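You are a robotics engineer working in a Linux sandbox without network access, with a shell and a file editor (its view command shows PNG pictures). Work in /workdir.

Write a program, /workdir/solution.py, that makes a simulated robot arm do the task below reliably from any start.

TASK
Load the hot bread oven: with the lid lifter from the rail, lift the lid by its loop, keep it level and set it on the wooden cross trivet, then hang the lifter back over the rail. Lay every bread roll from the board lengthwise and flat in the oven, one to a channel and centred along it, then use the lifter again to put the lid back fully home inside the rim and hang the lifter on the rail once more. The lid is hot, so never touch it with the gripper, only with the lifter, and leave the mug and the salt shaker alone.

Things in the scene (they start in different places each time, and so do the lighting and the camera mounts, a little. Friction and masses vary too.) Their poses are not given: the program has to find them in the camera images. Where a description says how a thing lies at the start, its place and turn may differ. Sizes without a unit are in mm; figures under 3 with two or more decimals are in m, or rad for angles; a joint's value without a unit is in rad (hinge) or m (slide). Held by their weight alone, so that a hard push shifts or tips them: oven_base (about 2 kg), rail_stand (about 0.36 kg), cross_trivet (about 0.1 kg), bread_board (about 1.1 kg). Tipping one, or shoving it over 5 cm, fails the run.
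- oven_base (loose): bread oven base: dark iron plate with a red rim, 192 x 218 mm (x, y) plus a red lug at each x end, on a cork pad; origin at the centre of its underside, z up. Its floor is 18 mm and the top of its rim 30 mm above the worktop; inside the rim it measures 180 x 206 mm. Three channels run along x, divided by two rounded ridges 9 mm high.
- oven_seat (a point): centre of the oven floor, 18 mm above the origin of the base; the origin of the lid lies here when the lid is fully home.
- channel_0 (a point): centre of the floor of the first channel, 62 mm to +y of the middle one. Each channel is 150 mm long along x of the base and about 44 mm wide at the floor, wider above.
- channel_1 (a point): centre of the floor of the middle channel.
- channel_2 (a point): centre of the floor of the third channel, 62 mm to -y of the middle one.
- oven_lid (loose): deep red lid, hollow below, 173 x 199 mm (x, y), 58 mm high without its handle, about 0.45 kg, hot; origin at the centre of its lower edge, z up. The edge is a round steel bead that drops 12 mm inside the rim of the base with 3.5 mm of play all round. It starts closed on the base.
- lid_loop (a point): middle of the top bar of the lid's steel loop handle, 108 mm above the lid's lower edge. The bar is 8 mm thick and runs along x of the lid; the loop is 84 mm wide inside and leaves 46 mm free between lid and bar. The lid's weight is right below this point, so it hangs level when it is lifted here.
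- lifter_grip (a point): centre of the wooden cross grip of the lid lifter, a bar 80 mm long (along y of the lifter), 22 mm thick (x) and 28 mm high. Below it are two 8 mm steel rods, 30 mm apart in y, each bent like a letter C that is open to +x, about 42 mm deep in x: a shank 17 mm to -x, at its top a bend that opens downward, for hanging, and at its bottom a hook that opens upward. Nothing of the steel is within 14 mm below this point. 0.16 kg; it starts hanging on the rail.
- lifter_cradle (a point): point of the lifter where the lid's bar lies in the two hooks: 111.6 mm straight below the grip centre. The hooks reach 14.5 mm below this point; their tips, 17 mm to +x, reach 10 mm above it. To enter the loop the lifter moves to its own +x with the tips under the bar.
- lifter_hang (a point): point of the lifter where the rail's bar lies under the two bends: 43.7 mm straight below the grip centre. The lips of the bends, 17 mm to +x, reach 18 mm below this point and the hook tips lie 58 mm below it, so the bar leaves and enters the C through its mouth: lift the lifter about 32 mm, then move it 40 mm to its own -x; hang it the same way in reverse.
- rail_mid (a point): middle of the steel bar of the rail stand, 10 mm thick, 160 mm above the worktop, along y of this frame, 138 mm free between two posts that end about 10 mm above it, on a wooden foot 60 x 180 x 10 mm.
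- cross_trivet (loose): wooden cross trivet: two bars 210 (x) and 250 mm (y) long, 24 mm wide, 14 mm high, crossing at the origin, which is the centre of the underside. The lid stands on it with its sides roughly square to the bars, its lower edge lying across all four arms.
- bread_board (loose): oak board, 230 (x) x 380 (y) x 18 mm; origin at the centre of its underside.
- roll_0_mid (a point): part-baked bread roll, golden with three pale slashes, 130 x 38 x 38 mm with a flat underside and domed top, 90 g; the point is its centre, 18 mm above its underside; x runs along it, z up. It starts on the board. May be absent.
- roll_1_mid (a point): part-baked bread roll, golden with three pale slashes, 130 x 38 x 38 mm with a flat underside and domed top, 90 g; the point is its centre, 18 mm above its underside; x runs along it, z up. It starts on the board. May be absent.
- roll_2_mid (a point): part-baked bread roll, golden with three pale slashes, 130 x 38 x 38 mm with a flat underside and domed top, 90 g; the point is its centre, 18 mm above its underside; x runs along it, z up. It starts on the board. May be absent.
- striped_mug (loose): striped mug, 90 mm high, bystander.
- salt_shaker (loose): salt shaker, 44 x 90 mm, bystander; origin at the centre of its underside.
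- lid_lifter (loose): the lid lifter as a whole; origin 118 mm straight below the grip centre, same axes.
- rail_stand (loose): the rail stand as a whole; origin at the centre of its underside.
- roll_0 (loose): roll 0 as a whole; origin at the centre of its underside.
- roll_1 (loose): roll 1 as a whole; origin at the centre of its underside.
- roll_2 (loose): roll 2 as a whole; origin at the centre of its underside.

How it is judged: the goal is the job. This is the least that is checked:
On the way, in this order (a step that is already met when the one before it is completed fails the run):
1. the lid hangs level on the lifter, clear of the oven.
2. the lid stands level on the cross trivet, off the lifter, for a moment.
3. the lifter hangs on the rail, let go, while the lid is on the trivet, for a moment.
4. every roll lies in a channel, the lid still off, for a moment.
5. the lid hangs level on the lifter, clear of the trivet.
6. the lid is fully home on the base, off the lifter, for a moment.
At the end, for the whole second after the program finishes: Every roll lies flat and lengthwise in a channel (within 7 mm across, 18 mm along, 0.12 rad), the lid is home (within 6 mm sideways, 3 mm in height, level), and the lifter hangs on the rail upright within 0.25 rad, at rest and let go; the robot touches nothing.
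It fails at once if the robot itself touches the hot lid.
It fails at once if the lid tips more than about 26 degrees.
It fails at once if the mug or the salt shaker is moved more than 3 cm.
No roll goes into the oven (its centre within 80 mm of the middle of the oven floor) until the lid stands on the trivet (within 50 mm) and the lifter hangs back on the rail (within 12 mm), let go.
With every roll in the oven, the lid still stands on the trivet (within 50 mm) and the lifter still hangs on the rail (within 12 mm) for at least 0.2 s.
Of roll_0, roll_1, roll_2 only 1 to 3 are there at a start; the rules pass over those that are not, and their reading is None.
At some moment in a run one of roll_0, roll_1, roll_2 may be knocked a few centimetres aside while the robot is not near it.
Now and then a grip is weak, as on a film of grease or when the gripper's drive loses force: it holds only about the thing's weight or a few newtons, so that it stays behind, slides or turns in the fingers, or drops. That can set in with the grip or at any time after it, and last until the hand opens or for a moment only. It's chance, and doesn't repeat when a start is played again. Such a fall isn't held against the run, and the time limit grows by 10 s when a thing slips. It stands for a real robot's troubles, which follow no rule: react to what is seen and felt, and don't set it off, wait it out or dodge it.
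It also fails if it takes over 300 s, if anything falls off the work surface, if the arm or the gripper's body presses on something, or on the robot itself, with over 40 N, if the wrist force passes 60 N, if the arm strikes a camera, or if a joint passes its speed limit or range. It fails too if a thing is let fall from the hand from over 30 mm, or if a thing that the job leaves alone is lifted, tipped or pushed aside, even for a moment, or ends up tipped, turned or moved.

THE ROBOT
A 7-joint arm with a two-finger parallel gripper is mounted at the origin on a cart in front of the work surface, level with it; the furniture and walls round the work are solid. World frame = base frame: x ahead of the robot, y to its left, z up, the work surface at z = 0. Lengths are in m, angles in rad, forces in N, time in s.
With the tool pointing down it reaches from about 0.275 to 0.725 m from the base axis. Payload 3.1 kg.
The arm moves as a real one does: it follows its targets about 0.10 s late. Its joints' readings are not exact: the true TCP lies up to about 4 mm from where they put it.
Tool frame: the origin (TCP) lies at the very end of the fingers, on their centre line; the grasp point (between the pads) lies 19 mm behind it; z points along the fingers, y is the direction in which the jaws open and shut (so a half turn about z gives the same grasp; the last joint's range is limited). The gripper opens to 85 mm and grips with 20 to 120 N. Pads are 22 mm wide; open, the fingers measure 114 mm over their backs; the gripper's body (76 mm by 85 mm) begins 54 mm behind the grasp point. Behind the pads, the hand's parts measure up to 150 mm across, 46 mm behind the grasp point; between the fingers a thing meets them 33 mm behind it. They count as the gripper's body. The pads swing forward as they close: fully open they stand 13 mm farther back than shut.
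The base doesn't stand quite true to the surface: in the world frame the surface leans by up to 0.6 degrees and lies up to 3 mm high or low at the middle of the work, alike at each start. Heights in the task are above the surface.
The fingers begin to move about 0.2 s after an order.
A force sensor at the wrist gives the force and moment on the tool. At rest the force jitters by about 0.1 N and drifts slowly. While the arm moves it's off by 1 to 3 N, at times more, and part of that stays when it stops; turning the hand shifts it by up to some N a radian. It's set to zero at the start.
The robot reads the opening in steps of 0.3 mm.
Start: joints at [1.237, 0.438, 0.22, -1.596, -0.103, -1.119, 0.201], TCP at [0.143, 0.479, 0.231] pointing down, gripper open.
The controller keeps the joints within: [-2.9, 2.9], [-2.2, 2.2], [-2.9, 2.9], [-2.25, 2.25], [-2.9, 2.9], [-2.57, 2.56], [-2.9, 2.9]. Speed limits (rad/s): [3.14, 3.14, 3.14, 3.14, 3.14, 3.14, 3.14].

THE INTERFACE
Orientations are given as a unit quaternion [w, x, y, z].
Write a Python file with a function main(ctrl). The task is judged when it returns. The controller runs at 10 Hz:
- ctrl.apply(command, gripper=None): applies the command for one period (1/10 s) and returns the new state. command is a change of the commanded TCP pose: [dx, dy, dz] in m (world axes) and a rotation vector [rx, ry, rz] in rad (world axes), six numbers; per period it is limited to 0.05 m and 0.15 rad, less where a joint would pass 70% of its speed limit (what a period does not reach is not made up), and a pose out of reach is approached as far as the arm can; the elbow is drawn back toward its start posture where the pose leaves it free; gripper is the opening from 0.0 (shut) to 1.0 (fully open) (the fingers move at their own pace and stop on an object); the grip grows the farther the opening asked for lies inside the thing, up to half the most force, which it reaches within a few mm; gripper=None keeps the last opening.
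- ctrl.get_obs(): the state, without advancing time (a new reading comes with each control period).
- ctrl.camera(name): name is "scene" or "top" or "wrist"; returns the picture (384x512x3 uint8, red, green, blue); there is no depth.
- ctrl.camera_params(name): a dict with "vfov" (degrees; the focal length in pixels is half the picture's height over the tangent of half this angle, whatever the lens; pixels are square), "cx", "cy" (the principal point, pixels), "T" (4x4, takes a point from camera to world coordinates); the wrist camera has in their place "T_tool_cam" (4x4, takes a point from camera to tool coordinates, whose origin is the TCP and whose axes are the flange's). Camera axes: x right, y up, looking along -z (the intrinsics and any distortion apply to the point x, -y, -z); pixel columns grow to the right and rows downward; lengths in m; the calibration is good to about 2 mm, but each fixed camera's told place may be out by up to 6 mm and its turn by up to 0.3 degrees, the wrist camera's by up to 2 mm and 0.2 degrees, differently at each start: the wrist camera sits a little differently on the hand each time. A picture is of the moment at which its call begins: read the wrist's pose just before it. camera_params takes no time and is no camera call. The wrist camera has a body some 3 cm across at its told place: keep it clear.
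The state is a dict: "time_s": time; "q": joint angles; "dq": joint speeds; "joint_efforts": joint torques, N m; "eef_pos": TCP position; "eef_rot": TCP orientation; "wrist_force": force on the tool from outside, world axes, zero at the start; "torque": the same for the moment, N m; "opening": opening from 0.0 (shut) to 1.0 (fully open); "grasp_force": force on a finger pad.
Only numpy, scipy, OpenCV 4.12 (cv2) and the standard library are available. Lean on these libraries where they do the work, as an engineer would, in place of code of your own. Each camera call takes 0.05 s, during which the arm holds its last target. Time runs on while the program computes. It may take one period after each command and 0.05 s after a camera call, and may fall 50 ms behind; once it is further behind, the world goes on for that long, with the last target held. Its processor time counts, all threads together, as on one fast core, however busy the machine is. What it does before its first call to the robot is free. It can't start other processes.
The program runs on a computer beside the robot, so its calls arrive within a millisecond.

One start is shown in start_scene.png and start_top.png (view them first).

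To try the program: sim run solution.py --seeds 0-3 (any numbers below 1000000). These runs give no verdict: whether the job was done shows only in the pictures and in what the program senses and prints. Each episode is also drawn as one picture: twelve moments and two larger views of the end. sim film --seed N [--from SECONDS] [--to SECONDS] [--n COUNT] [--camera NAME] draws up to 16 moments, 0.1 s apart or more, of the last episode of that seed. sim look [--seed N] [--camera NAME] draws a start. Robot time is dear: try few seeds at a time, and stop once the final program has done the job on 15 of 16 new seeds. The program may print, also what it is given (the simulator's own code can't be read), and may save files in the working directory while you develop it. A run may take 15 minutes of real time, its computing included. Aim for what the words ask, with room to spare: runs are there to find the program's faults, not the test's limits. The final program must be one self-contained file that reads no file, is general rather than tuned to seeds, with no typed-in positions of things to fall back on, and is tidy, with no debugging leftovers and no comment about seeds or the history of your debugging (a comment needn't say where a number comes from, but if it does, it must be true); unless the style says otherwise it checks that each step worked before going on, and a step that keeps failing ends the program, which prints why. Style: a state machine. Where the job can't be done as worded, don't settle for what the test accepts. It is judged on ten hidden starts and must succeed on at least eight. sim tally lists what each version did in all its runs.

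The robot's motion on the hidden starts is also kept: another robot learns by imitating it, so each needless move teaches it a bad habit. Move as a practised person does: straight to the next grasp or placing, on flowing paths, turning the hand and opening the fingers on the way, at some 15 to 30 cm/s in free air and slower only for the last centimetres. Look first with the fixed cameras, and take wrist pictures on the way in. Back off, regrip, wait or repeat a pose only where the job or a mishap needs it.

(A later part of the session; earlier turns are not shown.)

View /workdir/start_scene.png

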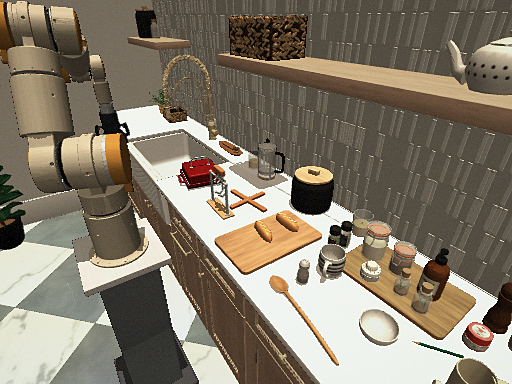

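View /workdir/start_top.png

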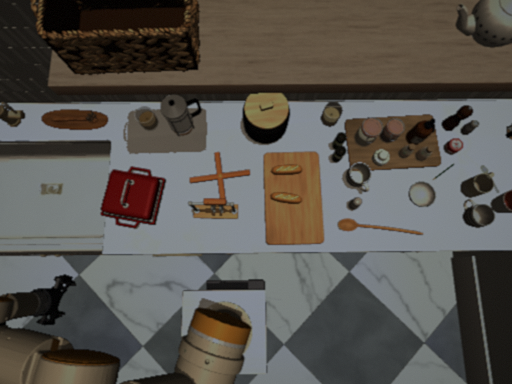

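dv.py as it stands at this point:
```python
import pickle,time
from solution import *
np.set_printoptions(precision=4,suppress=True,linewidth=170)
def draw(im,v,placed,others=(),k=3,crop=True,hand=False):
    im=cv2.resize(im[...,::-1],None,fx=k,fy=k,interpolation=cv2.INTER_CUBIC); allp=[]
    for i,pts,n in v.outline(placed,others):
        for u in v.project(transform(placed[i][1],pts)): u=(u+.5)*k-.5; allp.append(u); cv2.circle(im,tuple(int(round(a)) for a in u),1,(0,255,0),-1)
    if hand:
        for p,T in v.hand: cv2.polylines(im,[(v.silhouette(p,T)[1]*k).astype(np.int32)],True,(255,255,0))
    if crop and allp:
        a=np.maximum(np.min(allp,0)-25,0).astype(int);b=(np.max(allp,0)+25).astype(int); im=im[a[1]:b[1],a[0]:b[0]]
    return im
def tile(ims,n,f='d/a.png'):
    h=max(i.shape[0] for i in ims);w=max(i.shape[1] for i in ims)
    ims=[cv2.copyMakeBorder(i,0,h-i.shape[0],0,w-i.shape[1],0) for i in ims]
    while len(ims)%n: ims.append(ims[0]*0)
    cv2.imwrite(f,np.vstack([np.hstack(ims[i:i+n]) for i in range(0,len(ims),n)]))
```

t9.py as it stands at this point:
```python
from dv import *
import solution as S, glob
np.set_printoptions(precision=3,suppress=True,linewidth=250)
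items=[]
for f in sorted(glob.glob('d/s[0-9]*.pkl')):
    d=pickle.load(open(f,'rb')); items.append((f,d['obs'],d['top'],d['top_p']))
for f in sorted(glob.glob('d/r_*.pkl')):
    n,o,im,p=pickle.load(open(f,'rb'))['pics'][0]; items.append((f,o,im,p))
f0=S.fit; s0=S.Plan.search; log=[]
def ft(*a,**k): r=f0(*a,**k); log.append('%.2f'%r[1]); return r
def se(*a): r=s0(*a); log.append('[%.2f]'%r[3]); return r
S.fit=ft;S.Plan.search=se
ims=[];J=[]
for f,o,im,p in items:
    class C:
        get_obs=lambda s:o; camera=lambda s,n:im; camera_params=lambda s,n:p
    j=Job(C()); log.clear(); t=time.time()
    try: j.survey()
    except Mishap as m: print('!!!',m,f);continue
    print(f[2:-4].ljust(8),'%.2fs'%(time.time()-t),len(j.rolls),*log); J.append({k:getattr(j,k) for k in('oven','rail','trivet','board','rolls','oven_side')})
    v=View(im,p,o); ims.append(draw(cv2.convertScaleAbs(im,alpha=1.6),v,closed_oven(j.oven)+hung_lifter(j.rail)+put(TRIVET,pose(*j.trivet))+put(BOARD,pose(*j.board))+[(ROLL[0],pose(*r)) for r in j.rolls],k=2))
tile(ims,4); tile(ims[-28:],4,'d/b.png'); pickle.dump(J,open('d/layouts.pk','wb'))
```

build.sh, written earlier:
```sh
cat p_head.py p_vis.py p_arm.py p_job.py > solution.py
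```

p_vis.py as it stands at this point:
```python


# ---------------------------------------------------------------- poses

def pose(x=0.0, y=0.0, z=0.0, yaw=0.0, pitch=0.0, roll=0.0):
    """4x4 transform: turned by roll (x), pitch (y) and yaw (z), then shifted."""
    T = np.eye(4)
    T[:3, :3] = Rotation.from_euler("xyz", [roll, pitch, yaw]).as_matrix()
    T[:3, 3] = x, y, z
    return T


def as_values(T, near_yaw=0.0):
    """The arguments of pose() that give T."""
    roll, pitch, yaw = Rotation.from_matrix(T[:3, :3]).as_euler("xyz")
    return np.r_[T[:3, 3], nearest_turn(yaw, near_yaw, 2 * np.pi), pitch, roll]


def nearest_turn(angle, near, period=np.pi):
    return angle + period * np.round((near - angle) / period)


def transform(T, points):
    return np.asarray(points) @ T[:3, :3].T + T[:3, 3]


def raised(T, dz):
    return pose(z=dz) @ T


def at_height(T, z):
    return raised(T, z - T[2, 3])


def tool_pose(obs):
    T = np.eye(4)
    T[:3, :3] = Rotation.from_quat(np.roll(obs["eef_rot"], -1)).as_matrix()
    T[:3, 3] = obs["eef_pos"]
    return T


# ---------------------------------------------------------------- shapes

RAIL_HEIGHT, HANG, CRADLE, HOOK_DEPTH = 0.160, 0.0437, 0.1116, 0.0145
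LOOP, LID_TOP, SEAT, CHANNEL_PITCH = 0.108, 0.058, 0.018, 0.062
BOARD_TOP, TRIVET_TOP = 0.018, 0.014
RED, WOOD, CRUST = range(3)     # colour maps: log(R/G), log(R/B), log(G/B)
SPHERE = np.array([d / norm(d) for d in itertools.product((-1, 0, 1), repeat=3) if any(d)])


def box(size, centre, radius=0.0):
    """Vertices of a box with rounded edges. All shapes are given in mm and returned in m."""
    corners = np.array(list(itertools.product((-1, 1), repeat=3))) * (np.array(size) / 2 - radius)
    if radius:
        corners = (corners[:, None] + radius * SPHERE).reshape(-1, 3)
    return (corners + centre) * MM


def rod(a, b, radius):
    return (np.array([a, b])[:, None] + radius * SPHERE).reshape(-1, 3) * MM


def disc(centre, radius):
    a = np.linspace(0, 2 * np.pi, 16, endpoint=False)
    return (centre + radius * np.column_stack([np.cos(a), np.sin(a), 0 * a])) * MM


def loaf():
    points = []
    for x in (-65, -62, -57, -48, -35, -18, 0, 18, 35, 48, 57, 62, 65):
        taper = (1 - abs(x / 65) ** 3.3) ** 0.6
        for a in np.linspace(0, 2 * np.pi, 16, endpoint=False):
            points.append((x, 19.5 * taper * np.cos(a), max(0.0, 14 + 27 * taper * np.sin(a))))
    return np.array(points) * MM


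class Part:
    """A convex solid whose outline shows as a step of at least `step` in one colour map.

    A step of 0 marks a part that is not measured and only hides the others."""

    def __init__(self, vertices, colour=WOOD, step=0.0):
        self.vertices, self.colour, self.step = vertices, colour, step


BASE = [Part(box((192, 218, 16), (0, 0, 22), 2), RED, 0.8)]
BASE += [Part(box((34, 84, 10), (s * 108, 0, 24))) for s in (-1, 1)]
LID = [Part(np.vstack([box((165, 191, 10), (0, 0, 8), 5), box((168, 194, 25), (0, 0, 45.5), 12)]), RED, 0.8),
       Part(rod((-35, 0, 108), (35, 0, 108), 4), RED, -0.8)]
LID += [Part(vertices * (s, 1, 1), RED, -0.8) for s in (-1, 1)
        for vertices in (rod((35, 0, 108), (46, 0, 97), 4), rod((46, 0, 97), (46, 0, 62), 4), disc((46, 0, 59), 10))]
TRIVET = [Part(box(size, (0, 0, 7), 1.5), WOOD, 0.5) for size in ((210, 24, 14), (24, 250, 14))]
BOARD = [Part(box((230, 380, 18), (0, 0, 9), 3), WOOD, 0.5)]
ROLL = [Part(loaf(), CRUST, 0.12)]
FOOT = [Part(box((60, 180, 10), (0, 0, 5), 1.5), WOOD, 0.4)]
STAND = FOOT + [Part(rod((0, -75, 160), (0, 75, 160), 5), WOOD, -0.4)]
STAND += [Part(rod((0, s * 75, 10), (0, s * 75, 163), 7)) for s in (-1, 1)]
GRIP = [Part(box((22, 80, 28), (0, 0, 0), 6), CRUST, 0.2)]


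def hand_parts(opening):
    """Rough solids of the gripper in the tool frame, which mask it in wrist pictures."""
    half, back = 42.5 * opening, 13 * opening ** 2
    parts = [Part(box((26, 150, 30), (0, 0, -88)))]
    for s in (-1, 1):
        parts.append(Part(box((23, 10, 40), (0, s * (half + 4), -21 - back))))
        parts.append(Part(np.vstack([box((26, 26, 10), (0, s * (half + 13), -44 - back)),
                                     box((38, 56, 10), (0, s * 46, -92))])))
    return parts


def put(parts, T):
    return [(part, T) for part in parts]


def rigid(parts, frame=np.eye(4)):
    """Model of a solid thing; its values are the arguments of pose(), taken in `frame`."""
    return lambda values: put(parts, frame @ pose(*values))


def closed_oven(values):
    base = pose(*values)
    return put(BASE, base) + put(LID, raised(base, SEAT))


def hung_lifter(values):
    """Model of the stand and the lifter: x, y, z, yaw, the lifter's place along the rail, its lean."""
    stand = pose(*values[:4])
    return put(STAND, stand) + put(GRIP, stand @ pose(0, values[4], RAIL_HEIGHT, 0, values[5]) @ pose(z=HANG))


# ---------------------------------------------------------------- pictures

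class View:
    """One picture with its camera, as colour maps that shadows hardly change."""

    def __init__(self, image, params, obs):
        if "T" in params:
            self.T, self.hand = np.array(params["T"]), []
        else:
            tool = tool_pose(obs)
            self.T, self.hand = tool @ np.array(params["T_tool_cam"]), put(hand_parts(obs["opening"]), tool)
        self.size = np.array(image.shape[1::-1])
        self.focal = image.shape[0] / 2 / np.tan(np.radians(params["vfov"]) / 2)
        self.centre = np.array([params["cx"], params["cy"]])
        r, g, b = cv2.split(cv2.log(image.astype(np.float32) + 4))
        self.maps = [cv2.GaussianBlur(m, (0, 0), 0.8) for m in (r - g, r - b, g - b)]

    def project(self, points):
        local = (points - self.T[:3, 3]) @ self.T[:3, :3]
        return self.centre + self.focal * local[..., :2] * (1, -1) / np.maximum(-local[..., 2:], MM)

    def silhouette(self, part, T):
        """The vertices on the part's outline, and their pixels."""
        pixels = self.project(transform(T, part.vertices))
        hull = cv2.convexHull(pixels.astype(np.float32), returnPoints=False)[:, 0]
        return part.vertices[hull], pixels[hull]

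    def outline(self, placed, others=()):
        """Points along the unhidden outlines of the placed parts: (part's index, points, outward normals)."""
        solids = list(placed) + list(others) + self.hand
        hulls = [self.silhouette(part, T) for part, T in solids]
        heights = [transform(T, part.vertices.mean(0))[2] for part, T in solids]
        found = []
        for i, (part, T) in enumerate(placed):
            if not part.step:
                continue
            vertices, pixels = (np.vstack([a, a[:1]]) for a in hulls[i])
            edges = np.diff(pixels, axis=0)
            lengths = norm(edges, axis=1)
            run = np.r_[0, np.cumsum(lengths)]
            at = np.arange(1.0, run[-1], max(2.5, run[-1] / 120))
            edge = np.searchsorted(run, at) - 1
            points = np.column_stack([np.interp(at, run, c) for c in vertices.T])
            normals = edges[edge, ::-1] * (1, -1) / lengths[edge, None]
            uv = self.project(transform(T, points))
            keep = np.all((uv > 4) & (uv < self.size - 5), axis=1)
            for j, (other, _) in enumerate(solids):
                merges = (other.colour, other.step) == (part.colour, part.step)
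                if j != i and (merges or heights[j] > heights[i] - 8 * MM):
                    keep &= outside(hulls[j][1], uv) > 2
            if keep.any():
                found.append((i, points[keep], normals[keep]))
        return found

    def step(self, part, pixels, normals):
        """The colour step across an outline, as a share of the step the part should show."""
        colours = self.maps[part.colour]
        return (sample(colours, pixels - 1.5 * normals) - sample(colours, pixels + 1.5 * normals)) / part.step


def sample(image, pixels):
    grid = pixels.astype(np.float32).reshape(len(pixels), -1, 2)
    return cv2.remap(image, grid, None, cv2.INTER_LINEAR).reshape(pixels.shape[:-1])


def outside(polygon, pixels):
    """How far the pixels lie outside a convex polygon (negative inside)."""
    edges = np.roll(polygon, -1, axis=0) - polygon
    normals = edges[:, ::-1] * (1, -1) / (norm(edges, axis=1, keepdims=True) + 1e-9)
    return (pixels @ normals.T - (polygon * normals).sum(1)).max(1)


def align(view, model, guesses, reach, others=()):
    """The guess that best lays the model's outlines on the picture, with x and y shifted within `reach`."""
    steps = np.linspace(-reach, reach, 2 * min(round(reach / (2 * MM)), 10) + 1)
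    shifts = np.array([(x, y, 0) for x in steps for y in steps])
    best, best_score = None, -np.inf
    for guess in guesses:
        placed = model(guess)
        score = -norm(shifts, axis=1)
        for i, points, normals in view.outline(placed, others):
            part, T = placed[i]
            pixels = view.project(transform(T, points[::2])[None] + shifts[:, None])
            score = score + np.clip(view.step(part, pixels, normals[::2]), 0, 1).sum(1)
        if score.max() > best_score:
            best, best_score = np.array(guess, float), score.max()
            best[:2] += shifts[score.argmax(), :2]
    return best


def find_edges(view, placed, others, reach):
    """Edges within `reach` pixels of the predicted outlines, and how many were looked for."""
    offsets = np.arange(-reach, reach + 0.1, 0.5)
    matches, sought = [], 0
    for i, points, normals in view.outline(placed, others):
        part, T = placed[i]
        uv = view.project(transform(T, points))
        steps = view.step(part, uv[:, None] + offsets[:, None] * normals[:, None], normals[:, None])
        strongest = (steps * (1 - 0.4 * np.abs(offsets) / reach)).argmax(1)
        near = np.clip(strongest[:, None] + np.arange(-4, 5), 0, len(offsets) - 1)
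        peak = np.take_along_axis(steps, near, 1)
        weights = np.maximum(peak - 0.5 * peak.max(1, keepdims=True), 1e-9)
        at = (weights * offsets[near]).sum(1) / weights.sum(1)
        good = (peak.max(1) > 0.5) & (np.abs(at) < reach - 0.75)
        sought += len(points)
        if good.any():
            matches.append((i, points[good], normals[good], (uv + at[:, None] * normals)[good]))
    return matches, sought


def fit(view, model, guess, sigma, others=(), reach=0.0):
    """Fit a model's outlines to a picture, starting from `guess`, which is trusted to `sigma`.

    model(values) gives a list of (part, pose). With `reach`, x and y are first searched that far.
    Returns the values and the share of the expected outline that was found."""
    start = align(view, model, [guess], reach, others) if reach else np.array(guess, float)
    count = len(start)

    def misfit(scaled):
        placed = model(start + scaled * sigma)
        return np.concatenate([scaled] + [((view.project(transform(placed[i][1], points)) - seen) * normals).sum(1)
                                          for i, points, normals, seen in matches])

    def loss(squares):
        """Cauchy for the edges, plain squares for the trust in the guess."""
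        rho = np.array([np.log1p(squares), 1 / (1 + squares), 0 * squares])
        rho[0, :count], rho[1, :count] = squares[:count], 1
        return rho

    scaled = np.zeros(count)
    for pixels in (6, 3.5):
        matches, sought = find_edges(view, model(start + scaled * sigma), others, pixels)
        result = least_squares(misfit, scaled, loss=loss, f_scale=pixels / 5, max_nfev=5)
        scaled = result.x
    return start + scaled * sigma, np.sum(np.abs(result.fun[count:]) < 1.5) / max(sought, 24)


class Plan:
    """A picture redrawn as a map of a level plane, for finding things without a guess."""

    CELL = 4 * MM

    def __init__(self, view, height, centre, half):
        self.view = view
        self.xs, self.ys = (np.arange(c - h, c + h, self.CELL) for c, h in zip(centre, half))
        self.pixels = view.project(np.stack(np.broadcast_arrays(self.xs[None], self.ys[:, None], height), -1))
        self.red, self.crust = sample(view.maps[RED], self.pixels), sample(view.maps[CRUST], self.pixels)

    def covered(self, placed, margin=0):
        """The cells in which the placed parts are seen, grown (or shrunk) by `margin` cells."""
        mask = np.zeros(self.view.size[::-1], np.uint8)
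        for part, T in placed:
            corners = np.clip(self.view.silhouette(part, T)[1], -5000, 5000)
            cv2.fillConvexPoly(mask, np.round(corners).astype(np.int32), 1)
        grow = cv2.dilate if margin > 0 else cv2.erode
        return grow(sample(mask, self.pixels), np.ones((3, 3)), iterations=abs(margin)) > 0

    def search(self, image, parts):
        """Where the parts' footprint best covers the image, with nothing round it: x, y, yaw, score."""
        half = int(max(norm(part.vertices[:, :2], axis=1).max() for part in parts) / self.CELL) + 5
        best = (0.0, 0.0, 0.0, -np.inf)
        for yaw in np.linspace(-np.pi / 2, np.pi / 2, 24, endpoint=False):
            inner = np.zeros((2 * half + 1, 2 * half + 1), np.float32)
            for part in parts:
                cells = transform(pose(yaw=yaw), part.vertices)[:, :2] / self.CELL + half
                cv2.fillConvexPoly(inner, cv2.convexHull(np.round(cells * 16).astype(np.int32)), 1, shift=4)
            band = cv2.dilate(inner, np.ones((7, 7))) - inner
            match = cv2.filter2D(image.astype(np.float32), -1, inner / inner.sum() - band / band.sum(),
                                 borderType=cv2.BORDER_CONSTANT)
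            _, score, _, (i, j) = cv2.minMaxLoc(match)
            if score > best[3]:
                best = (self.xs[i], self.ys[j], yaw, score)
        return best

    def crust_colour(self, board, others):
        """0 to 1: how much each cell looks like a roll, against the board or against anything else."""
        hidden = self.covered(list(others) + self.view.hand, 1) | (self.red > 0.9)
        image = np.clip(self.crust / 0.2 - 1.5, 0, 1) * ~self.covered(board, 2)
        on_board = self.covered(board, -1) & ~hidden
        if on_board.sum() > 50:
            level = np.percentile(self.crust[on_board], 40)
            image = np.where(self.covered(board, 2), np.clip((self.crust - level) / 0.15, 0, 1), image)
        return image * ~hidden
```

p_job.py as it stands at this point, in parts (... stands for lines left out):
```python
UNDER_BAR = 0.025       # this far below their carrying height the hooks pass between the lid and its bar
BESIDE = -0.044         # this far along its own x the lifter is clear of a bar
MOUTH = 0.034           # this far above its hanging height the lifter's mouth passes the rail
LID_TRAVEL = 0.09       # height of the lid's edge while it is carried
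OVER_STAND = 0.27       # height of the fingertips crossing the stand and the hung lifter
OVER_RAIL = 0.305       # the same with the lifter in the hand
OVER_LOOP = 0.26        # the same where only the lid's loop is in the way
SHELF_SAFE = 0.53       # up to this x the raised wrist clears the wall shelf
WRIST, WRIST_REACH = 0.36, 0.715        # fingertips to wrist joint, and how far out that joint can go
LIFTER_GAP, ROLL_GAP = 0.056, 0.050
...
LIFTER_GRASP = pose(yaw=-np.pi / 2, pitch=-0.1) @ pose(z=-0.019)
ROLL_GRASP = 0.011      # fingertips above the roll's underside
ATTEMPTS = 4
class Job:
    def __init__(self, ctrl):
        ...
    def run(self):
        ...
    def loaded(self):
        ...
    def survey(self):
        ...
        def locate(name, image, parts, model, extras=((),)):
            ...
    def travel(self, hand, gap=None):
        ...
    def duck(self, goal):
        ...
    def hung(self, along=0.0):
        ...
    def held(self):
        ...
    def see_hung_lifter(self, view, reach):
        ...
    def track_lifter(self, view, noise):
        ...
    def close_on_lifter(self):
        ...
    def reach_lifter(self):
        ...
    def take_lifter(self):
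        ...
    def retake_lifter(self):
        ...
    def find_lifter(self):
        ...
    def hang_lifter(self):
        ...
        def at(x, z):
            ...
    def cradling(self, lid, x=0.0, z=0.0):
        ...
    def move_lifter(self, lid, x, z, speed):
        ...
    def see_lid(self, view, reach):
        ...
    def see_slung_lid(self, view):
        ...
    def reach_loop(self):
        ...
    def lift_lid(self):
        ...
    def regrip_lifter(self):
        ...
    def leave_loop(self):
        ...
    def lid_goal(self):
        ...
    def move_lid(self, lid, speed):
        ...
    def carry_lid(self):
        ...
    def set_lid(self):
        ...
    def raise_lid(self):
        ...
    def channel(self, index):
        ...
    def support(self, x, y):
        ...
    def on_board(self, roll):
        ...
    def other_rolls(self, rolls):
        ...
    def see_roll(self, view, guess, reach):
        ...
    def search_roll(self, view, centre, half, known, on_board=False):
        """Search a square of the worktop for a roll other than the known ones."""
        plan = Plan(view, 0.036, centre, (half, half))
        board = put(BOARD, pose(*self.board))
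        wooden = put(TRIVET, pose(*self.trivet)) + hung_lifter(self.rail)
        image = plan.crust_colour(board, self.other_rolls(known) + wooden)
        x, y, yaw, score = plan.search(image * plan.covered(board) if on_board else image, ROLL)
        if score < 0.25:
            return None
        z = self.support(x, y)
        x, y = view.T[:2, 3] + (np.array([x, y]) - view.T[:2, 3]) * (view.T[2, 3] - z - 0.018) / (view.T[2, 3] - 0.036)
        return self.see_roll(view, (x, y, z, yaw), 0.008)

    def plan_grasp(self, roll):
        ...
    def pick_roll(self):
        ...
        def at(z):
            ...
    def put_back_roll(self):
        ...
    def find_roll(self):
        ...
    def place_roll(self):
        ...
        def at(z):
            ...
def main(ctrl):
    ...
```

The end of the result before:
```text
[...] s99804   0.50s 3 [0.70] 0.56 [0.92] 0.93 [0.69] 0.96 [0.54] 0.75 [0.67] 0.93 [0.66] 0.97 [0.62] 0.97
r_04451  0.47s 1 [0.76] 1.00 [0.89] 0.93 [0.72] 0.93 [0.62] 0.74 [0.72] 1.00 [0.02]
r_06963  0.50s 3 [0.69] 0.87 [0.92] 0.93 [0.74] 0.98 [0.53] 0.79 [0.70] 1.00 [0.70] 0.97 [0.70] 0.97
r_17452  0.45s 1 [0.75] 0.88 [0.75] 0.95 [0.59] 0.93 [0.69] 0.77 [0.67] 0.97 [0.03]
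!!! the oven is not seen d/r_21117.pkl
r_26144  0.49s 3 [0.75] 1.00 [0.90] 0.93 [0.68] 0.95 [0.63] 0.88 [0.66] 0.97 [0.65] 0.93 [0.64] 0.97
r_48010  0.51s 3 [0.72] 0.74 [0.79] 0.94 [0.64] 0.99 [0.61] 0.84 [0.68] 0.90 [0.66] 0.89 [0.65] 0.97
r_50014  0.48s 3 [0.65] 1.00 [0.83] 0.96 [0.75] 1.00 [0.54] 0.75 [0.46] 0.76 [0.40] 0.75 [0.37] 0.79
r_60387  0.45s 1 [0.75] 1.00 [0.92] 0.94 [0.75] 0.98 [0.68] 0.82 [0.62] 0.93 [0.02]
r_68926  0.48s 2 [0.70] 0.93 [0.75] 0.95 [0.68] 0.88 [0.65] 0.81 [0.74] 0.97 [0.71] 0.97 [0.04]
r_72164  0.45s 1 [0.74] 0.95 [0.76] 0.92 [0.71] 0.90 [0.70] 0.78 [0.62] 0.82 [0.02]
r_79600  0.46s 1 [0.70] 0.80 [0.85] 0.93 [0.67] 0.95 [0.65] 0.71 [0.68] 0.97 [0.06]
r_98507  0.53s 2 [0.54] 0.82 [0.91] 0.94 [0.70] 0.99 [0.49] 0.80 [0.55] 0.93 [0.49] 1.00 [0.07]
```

```bash
cd /workdir; cat > t10.py <<'E'
from dv import *
ims=[]
for k in ('s25382','s43128','s96170','s41993','s0','s90646'):
    d=pickle.load(open(f'd/{k}.pkl','rb')); row=[]
    for n in('top','scene'):
        v=View(d[n],d[n+'_p'],0); p=Plan(v,.036,(.52,0),(.24,.5))
        im=cv2.remap(d[n],p.pixels.astype(np.float32),None,cv2.INTER_LINEAR)[...,::-1]
        row+=[cv2.convertScaleAbs(im,alpha=1.8 if n=='top' else 1),np.repeat(np.clip((p.crust-.1)*350,0,255)[...,None],3,2).astype(np.uint8)]
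    ims.append(cv2.resize(np.hstack(row),None,fx=2,fy=2))
    v=View(d['top'],d['top_p'],0); print(k,d['top'][200:240,130:330].reshape(-1,3).min(0))
tile(ims,2)
d=pickle.load(open(f'd/s0.pkl','rb'));v=View(d['top'],d['top_p'],0)
x,sh=fit(v,closed_oven,(.465,-.299,0,.037),(.01,.01,.0005,.1));print(x,sh)
cv2.imwrite('d/b.png',np.hstack([draw(cv2.convertScaleAbs(d['top'],alpha=1.6),v,closed_oven(x),k=8),draw(np.repeat(np.clip(v.maps[0]*150,0,255)[...,None],3,2).astype(np.uint8),v,closed_oven(x),k=8)]))
E
python3 t10.py
```

View /workdir/d/a.png

View /workdir/d/b.png

```text
s25382 [28 16 17]
s43128 [29  0  0]
s96170 [33 23 22]
s41993 [32 20 20]
s0 [22  0  0]
s90646 [24  0  0]
[ 0.4663 -0.3026 -0.      0.0331] 0.4444444444444444
```

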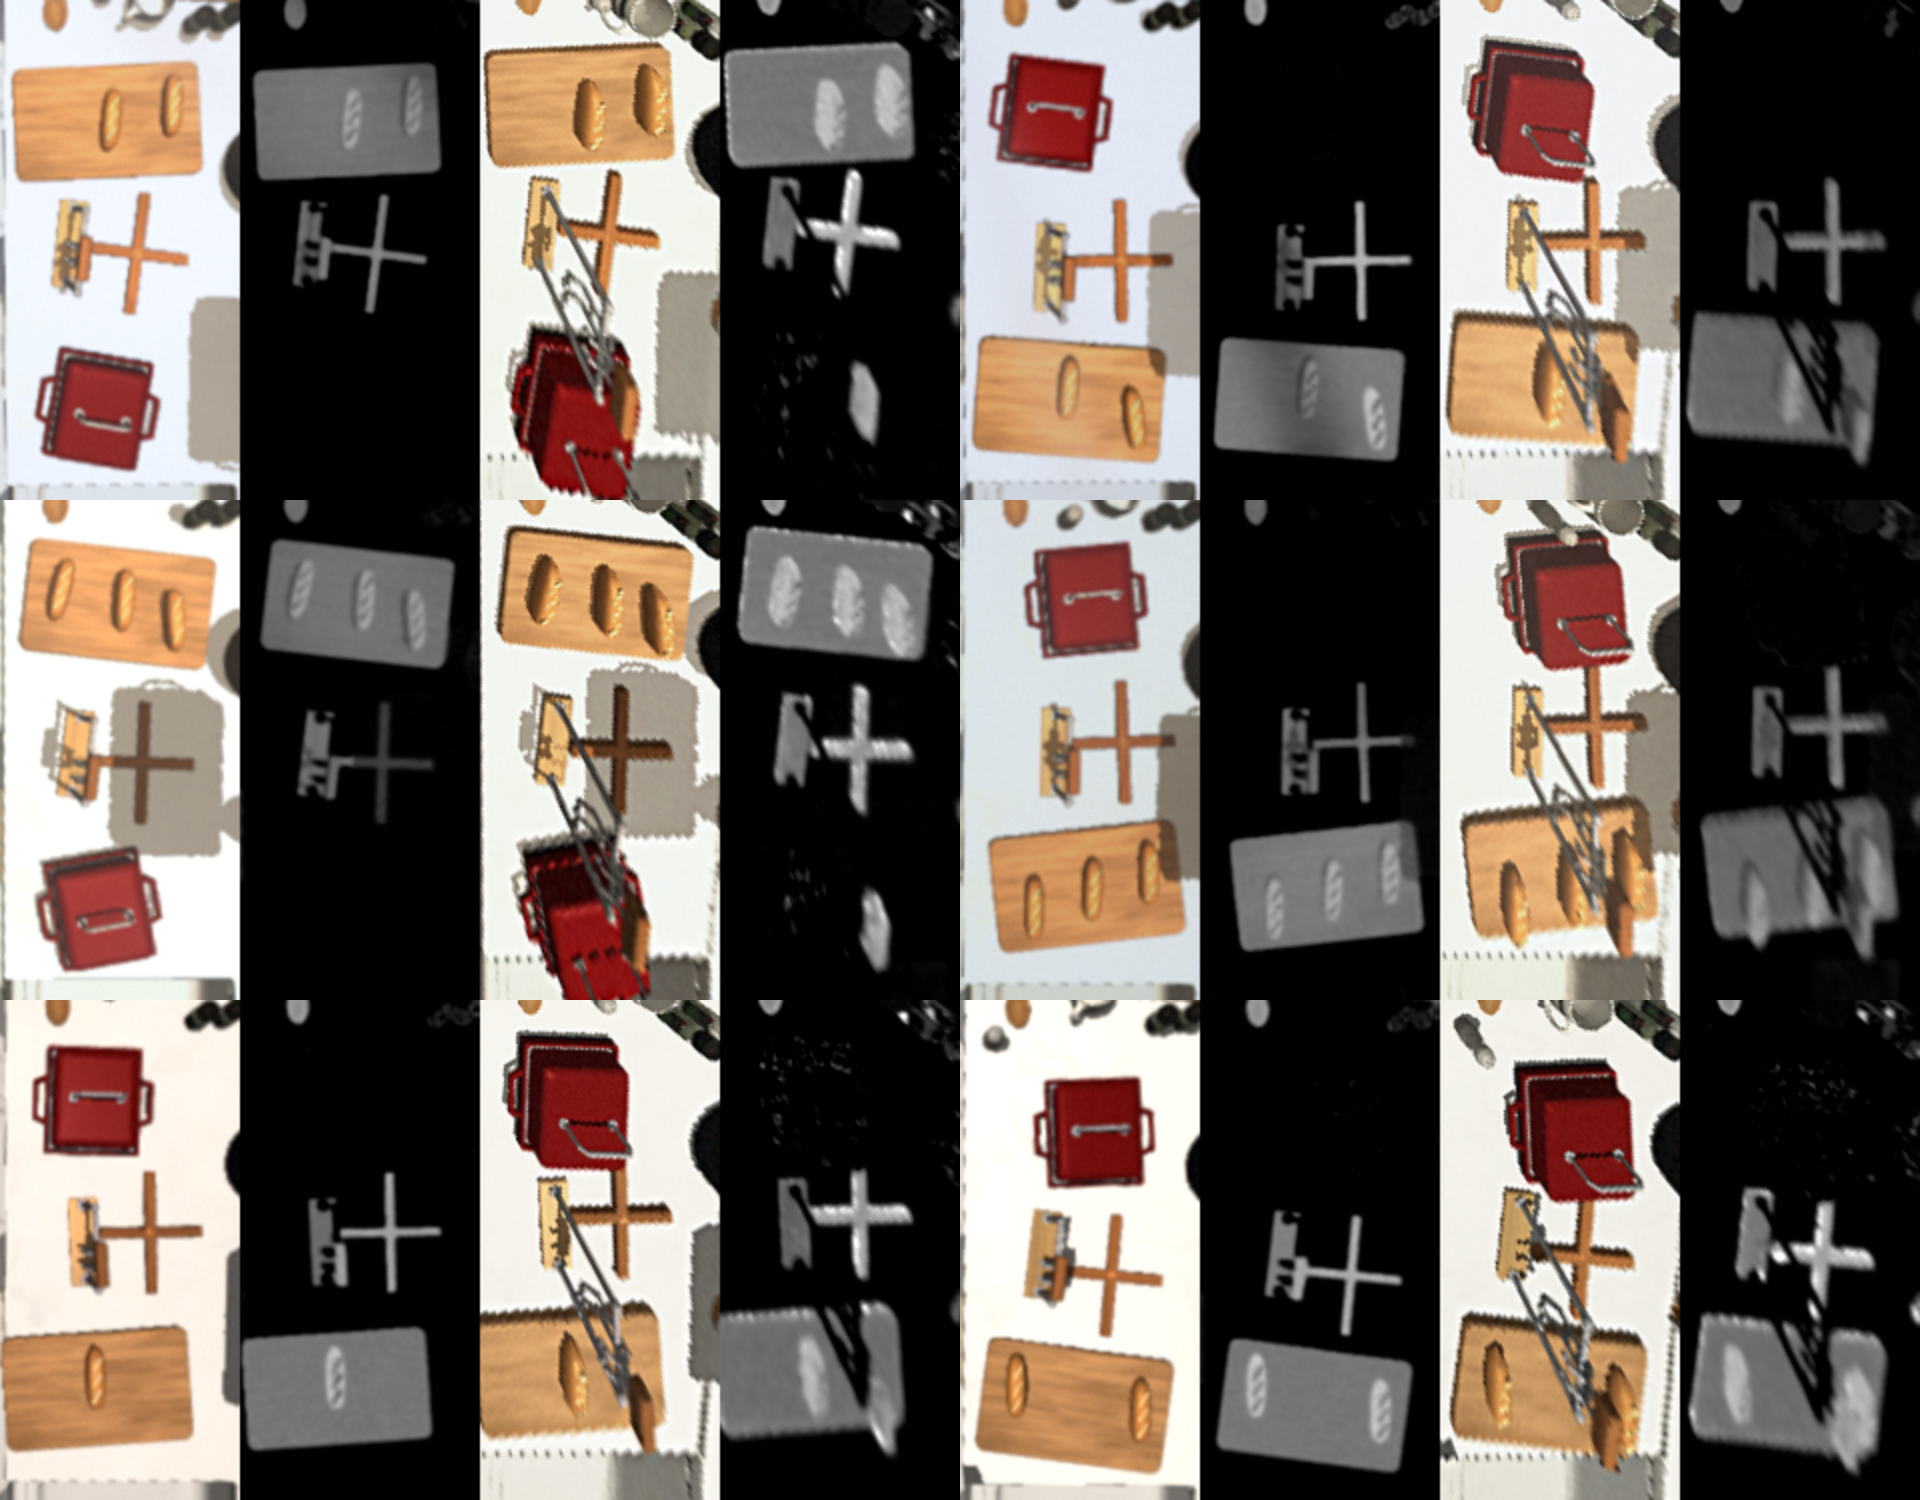

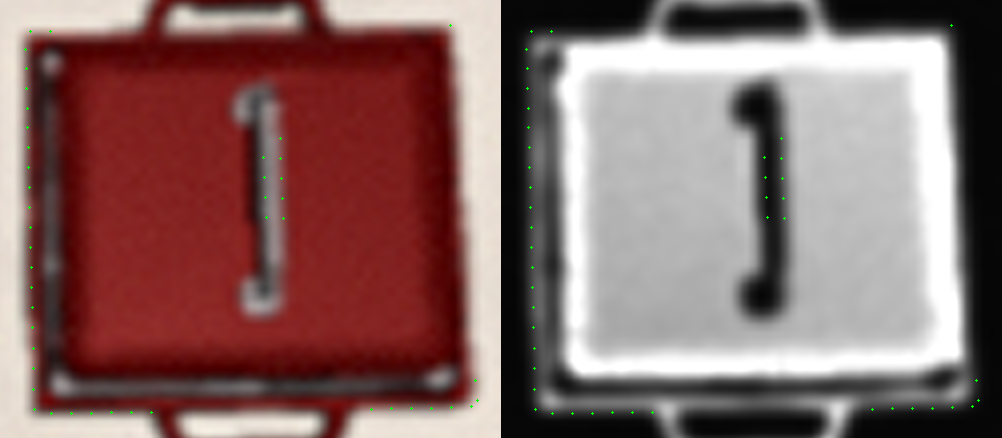

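```bash
cd /workdir; python3 - <<'E'
s=open('p_vis.py').read()
s=s.replace('''        r, g, b = cv2.split(cv2.log(image.astype(np.float32) + 4))
''','''        haze = np.percentile(image[::6, ::6].reshape(-1, 3), 0.5, axis=0).astype(np.float32)
        r, g, b = cv2.split(cv2.log(np.maximum(image - haze, 0) + 4))
''')
s=s.replace('''                merges = (other.colour, other.step) == (part.colour, part.step)
                if j != i and (merges or heights[j] > heights[i] - 8 * MM):
                    keep &= outside(hulls[j][1], uv) > 2
''','''                merges = other.colour == part.colour and other.step * part.step > 0
                if j != i and (merges or heights[j] > heights[i] - 8 * MM):
                    keep &= outside(hulls[j][1], uv) > (0 if merges else 2)
''')
s=s.replace("(0, 0, 22), 2), RED, 0.8)]","(0, 0, 22), 2), RED, 0.5)]")
a=s.index('    def crust_colour')
s=s[:a]+'''    def crust_colour(self, board, others):
        """0 to 1: how much each cell looks like a roll, against the board or against anything else."""
        golden = np.clip(self.crust / 0.2 - 1.5, 0, 1)
        round_brush = cv2.getStructuringElement(cv2.MORPH_ELLIPSE, (25, 25))
        above_board = np.clip(cv2.morphologyEx(self.crust, cv2.MORPH_TOPHAT, round_brush) / 0.13 - 0.15, 0, 1)
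        hidden = self.covered(list(others) + self.view.hand, 1) | (self.red > 0.9)
        return np.where(self.covered(board, 2), above_board, golden) * ~hidden
'''
open('p_vis.py','w').write(s)
s=open('p_job.py').read()
s=s.replace("image * plan.covered(board) if on_board","image * plan.covered(board, -1) if on_board").replace("if score < 0.25:","if score < 0.2:")
open('p_job.py','w').write(s)
E
sh build.sh; python3 t9.py
```

```text
s0       0.69s 1 [0.71] 0.92 [0.81] 0.93 [0.76] 0.99 [0.54] 0.88 [0.64] 0.97 [0.19]
s1       0.54s 3 [0.70] 0.98 [0.92] 0.93 [0.73] 0.97 [0.52] 0.78 [0.75] 1.00 [0.74] 1.00 [0.74] 0.97
s11672   0.57s 1 [0.73] 0.75 [0.85] 0.95 [0.73] 0.94 [0.60] 0.78 [0.75] 0.97 [0.18]
s12582   0.51s 3 [0.62] 0.99 [0.83] 0.95 [0.67] 0.99 [0.58] 0.78 [0.54] 0.93 [0.50] 0.93 [0.48] 0.93
s12606   0.52s 3 [0.73] 0.88 [0.76] 0.96 [0.73] 0.95 [0.66] 0.75 [0.74] 0.93 [0.72] 0.93 [0.71] 0.90
s17650   0.60s 2 [0.71] 0.98 [0.91] 0.95 [0.57] 0.94 [0.60] 0.80 [0.69] 0.97 [0.67] 0.96 [0.20]
s18488   0.61s 2 [0.71] 0.74 [0.83] 0.95 [0.66] 0.98 [0.60] 0.82 [0.68] 0.96 [0.66] 0.97 [0.19]
s1852    0.67s 2 [0.70] 0.93 [0.85] 0.94 [0.77] 0.98 [0.59] 0.78 [0.77] 0.97 [0.75] 1.00 [0.20]
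s2       0.46s 1 [0.75] 0.98 [0.89] 0.93 [0.70] 0.95 [0.61] 0.74 [0.74] 0.97 [0.19]
s21799   0.50s 3 [0.73] 0.71 [0.85] 0.95 [0.73] 0.97 [0.57] 0.73 [0.73] 0.97 [0.72] 1.00 [0.71] 0.90
!!! no roll is seen on the board d/s25382.pkl
s25493   0.52s 2 [0.72] 0.96 [0.90] 0.94 [0.71] 0.94 [0.60] 0.74 [0.77] 0.97 [0.77] 0.97 [0.21] 0.39
s29279   0.51s 2 [0.63] 0.98 [0.85] 0.95 [0.70] 0.96 [0.50] 0.74 [0.63] 0.97 [0.58] 0.93 [0.16]
s3       0.50s 2 [0.70] 0.98 [0.73] 0.95 [0.66] 0.93 [0.62] 0.81 [0.76] 0.97 [0.73] 0.97 [0.22] 0.45
s4       0.49s 1 [0.73] 1.00 [0.76] 0.92 [0.71] 0.92 [0.70] 0.78 [0.65] 0.86 [0.20] 0.22
s41993   0.50s 3 [0.51] 1.00 [0.80] 0.95 [0.63] 0.94 [0.62] 0.75 [0.57] 0.89 [0.46] 0.71 [0.39] 0.66
s43128   0.46s 1 [0.69] 0.92 [0.78] 0.94 [0.74] 0.95 [0.65] 0.73 [0.62] 0.86 [0.29] 0.47
s5       0.49s 3 [0.75] 0.97 [0.90] 0.93 [0.68] 0.95 [0.63] 0.89 [0.68] 0.97 [0.67] 0.93 [0.65] 0.97
s5300    0.50s 3 [0.70] 0.79 [0.82] 0.95 [0.80] 0.98 [0.51] 0.83 [0.65] 0.97 [0.64] 0.93 [0.60] 1.00
s54053   0.52s 2 [0.72] 0.86 [0.85] 0.94 [0.66] 0.95 [0.62] 0.79 [0.74] 0.97 [0.73] 1.00 [0.18]
s58019   0.48s 1 [0.71] 0.78 [0.88] 0.94 [0.67] 0.95 [0.63] 0.83 [0.71] 0.89 [0.22] 0.21
s6       0.53s 3 [0.64] 1.00 [0.83] 0.96 [0.75] 1.00 [0.54] 0.72 [0.51] 0.79 [0.47] 0.76 [0.38] 0.86
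s60290   0.55s 2 [0.75] 0.94 [0.89] 0.93 [0.66] 0.95 [0.62] 0.73 [0.75] 0.97 [0.73] 0.97 [0.19]
s63051   0.47s 1 [0.50] 0.98 [0.90] 0.94 [0.65] 0.95 [0.50] 0.74 [0.65] 1.00 [0.16]
s64960   0.50s 2 [0.52] 0.99 [0.90] 0.94 [0.67] 0.98 [0.45] 0.71 [0.45] 0.79 [0.36] 0.72 [0.16]
s67728   0.49s 3 [0.72] 0.89 [0.78] 0.93 [0.67] 0.98 [0.66] 0.78 [0.61] 1.00 [0.60] 0.97 [0.54] 0.86
s68936   0.49s 3 [0.72] 0.98 [0.93] 0.93 [0.75] 0.98 [0.67] 0.78 [0.72] 0.93 [0.68] 0.97 [0.68] 0.97
s69497   0.50s 2 [0.70] 0.98 [0.85] 0.93 [0.73] 0.94 [0.53] 0.80 [0.76] 1.00 [0.74] 1.00 [0.20] 0.47
s7       0.45s 1 [0.74] 1.00 [0.75] 0.95 [0.59] 0.91 [0.69] 0.77 [0.70] 0.97 [0.19]
s70979   0.46s 1 [0.74] 0.75 [0.83] 0.95 [0.72] 0.93 [0.57] 0.75 [0.76] 0.93 [0.23] 0.43
s70988   0.49s 2 [0.60] 0.80 [0.85] 0.96 [0.60] 0.98 [0.59] 0.72 [0.55] 0.96 [0.43] 0.90 [0.40] 0.52
s73976   0.51s 3 [0.70] 0.76 [0.91] 0.93 [0.74] 0.97 [0.59] 0.79 [0.77] 0.97 [0.76] 0.97 [0.75] 1.00
s74116   0.51s 3 [0.70] 0.98 [0.80] 0.95 [0.54] 0.94 [0.51] 0.82 [0.73] 0.97 [0.72] 0.93 [0.71] 0.97
s76642   0.51s 2 [0.74] 0.97 [0.91] 0.96 [0.71] 0.97 [0.70] 0.81 [0.65] 0.97 [0.64] 0.97 [0.22] 0.52
s82353   0.49s 1 [0.71] 0.93 [0.92] 0.93 [0.73] 0.97 [0.57] 0.75 [0.73] 1.00 [0.18]
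s83647   0.55s 1 [0.72] 0.99 [0.89] 0.96 [0.65] 0.96 [0.67] 0.77 [0.64] 0.97 [0.19]
s90646   0.68s 2 [0.74] 0.72 [0.90] 0.93 [0.70] 0.92 [0.58] 0.80 [0.77] 0.97 [0.76] 1.00 [0.18]
s94636   0.58s 3 [0.68] 0.96 [0.83] 0.93 [0.70] 0.94 [0.61] 0.77 [0.76] 0.97 [0.75] 0.93 [0.72] 1.00
s96170   0.80s 2 [0.45] 0.95 [0.89] 0.94 [0.37] 0.93 [0.57] 0.71 [0.52] 0.86 [0.45] 0.79 [0.42] 0.46
s99804   0.52s 3 [0.70] 0.93 [0.91] 0.93 [0.68] 0.97 [0.53] 0.75 [0.69] 0.93 [0.69] 0.97 [0.64] 0.97
r_04451  0.50s 1 [0.75] 0.98 [0.89] 0.93 [0.71] 0.95 [0.62] 0.74 [0.76] 0.97 [0.18]
r_06963  0.54s 3 [0.70] 1.00 [0.92] 0.93 [0.73] 0.97 [0.52] 0.83 [0.75] 1.00 [0.74] 0.97 [0.74] 0.97
r_17452  0.47s 1 [0.73] 1.00 [0.75] 0.95 [0.59] 0.91 [0.69] 0.77 [0.70] 0.97 [0.18]
r_21117  0.48s 1 [0.71] 0.91 [0.81] 0.93 [0.76] 0.99 [0.54] 0.91 [0.66] 0.97 [0.19]
r_26144  0.52s 3 [0.75] 0.97 [0.90] 0.93 [0.68] 0.95 [0.63] 0.89 [0.68] 0.97 [0.67] 0.93 [0.64] 0.97
r_48010  0.52s 3 [0.73] 0.93 [0.80] 0.94 [0.65] 0.98 [0.60] 0.83 [0.72] 0.93 [0.70] 0.89 [0.69] 0.97
r_50014  0.51s 3 [0.66] 1.00 [0.83] 0.96 [0.74] 1.00 [0.52] 0.70 [0.50] 0.68 [0.45] 0.76 [0.33] 0.76
r_60387  0.47s 1 [0.74] 0.97 [0.92] 0.94 [0.75] 0.98 [0.68] 0.80 [0.64] 0.93 [0.21] 0.22
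r_68926  0.52s 2 [0.70] 0.98 [0.73] 0.95 [0.66] 0.95 [0.62] 0.77 [0.77] 0.97 [0.74] 0.97 [0.21] 0.45
r_72164  0.48s 1 [0.74] 1.00 [0.76] 0.92 [0.71] 0.91 [0.70] 0.78 [0.63] 0.86 [0.20] 0.22
r_79600  0.50s 1 [0.70] 0.89 [0.85] 0.93 [0.66] 0.95 [0.64] 0.68 [0.70] 0.97 [0.20]
r_98507  0.51s 2 [0.56] 0.97 [0.91] 0.94 [0.69] 0.99 [0.48] 0.80 [0.57] 0.93 [0.51] 1.00 [0.17]
```

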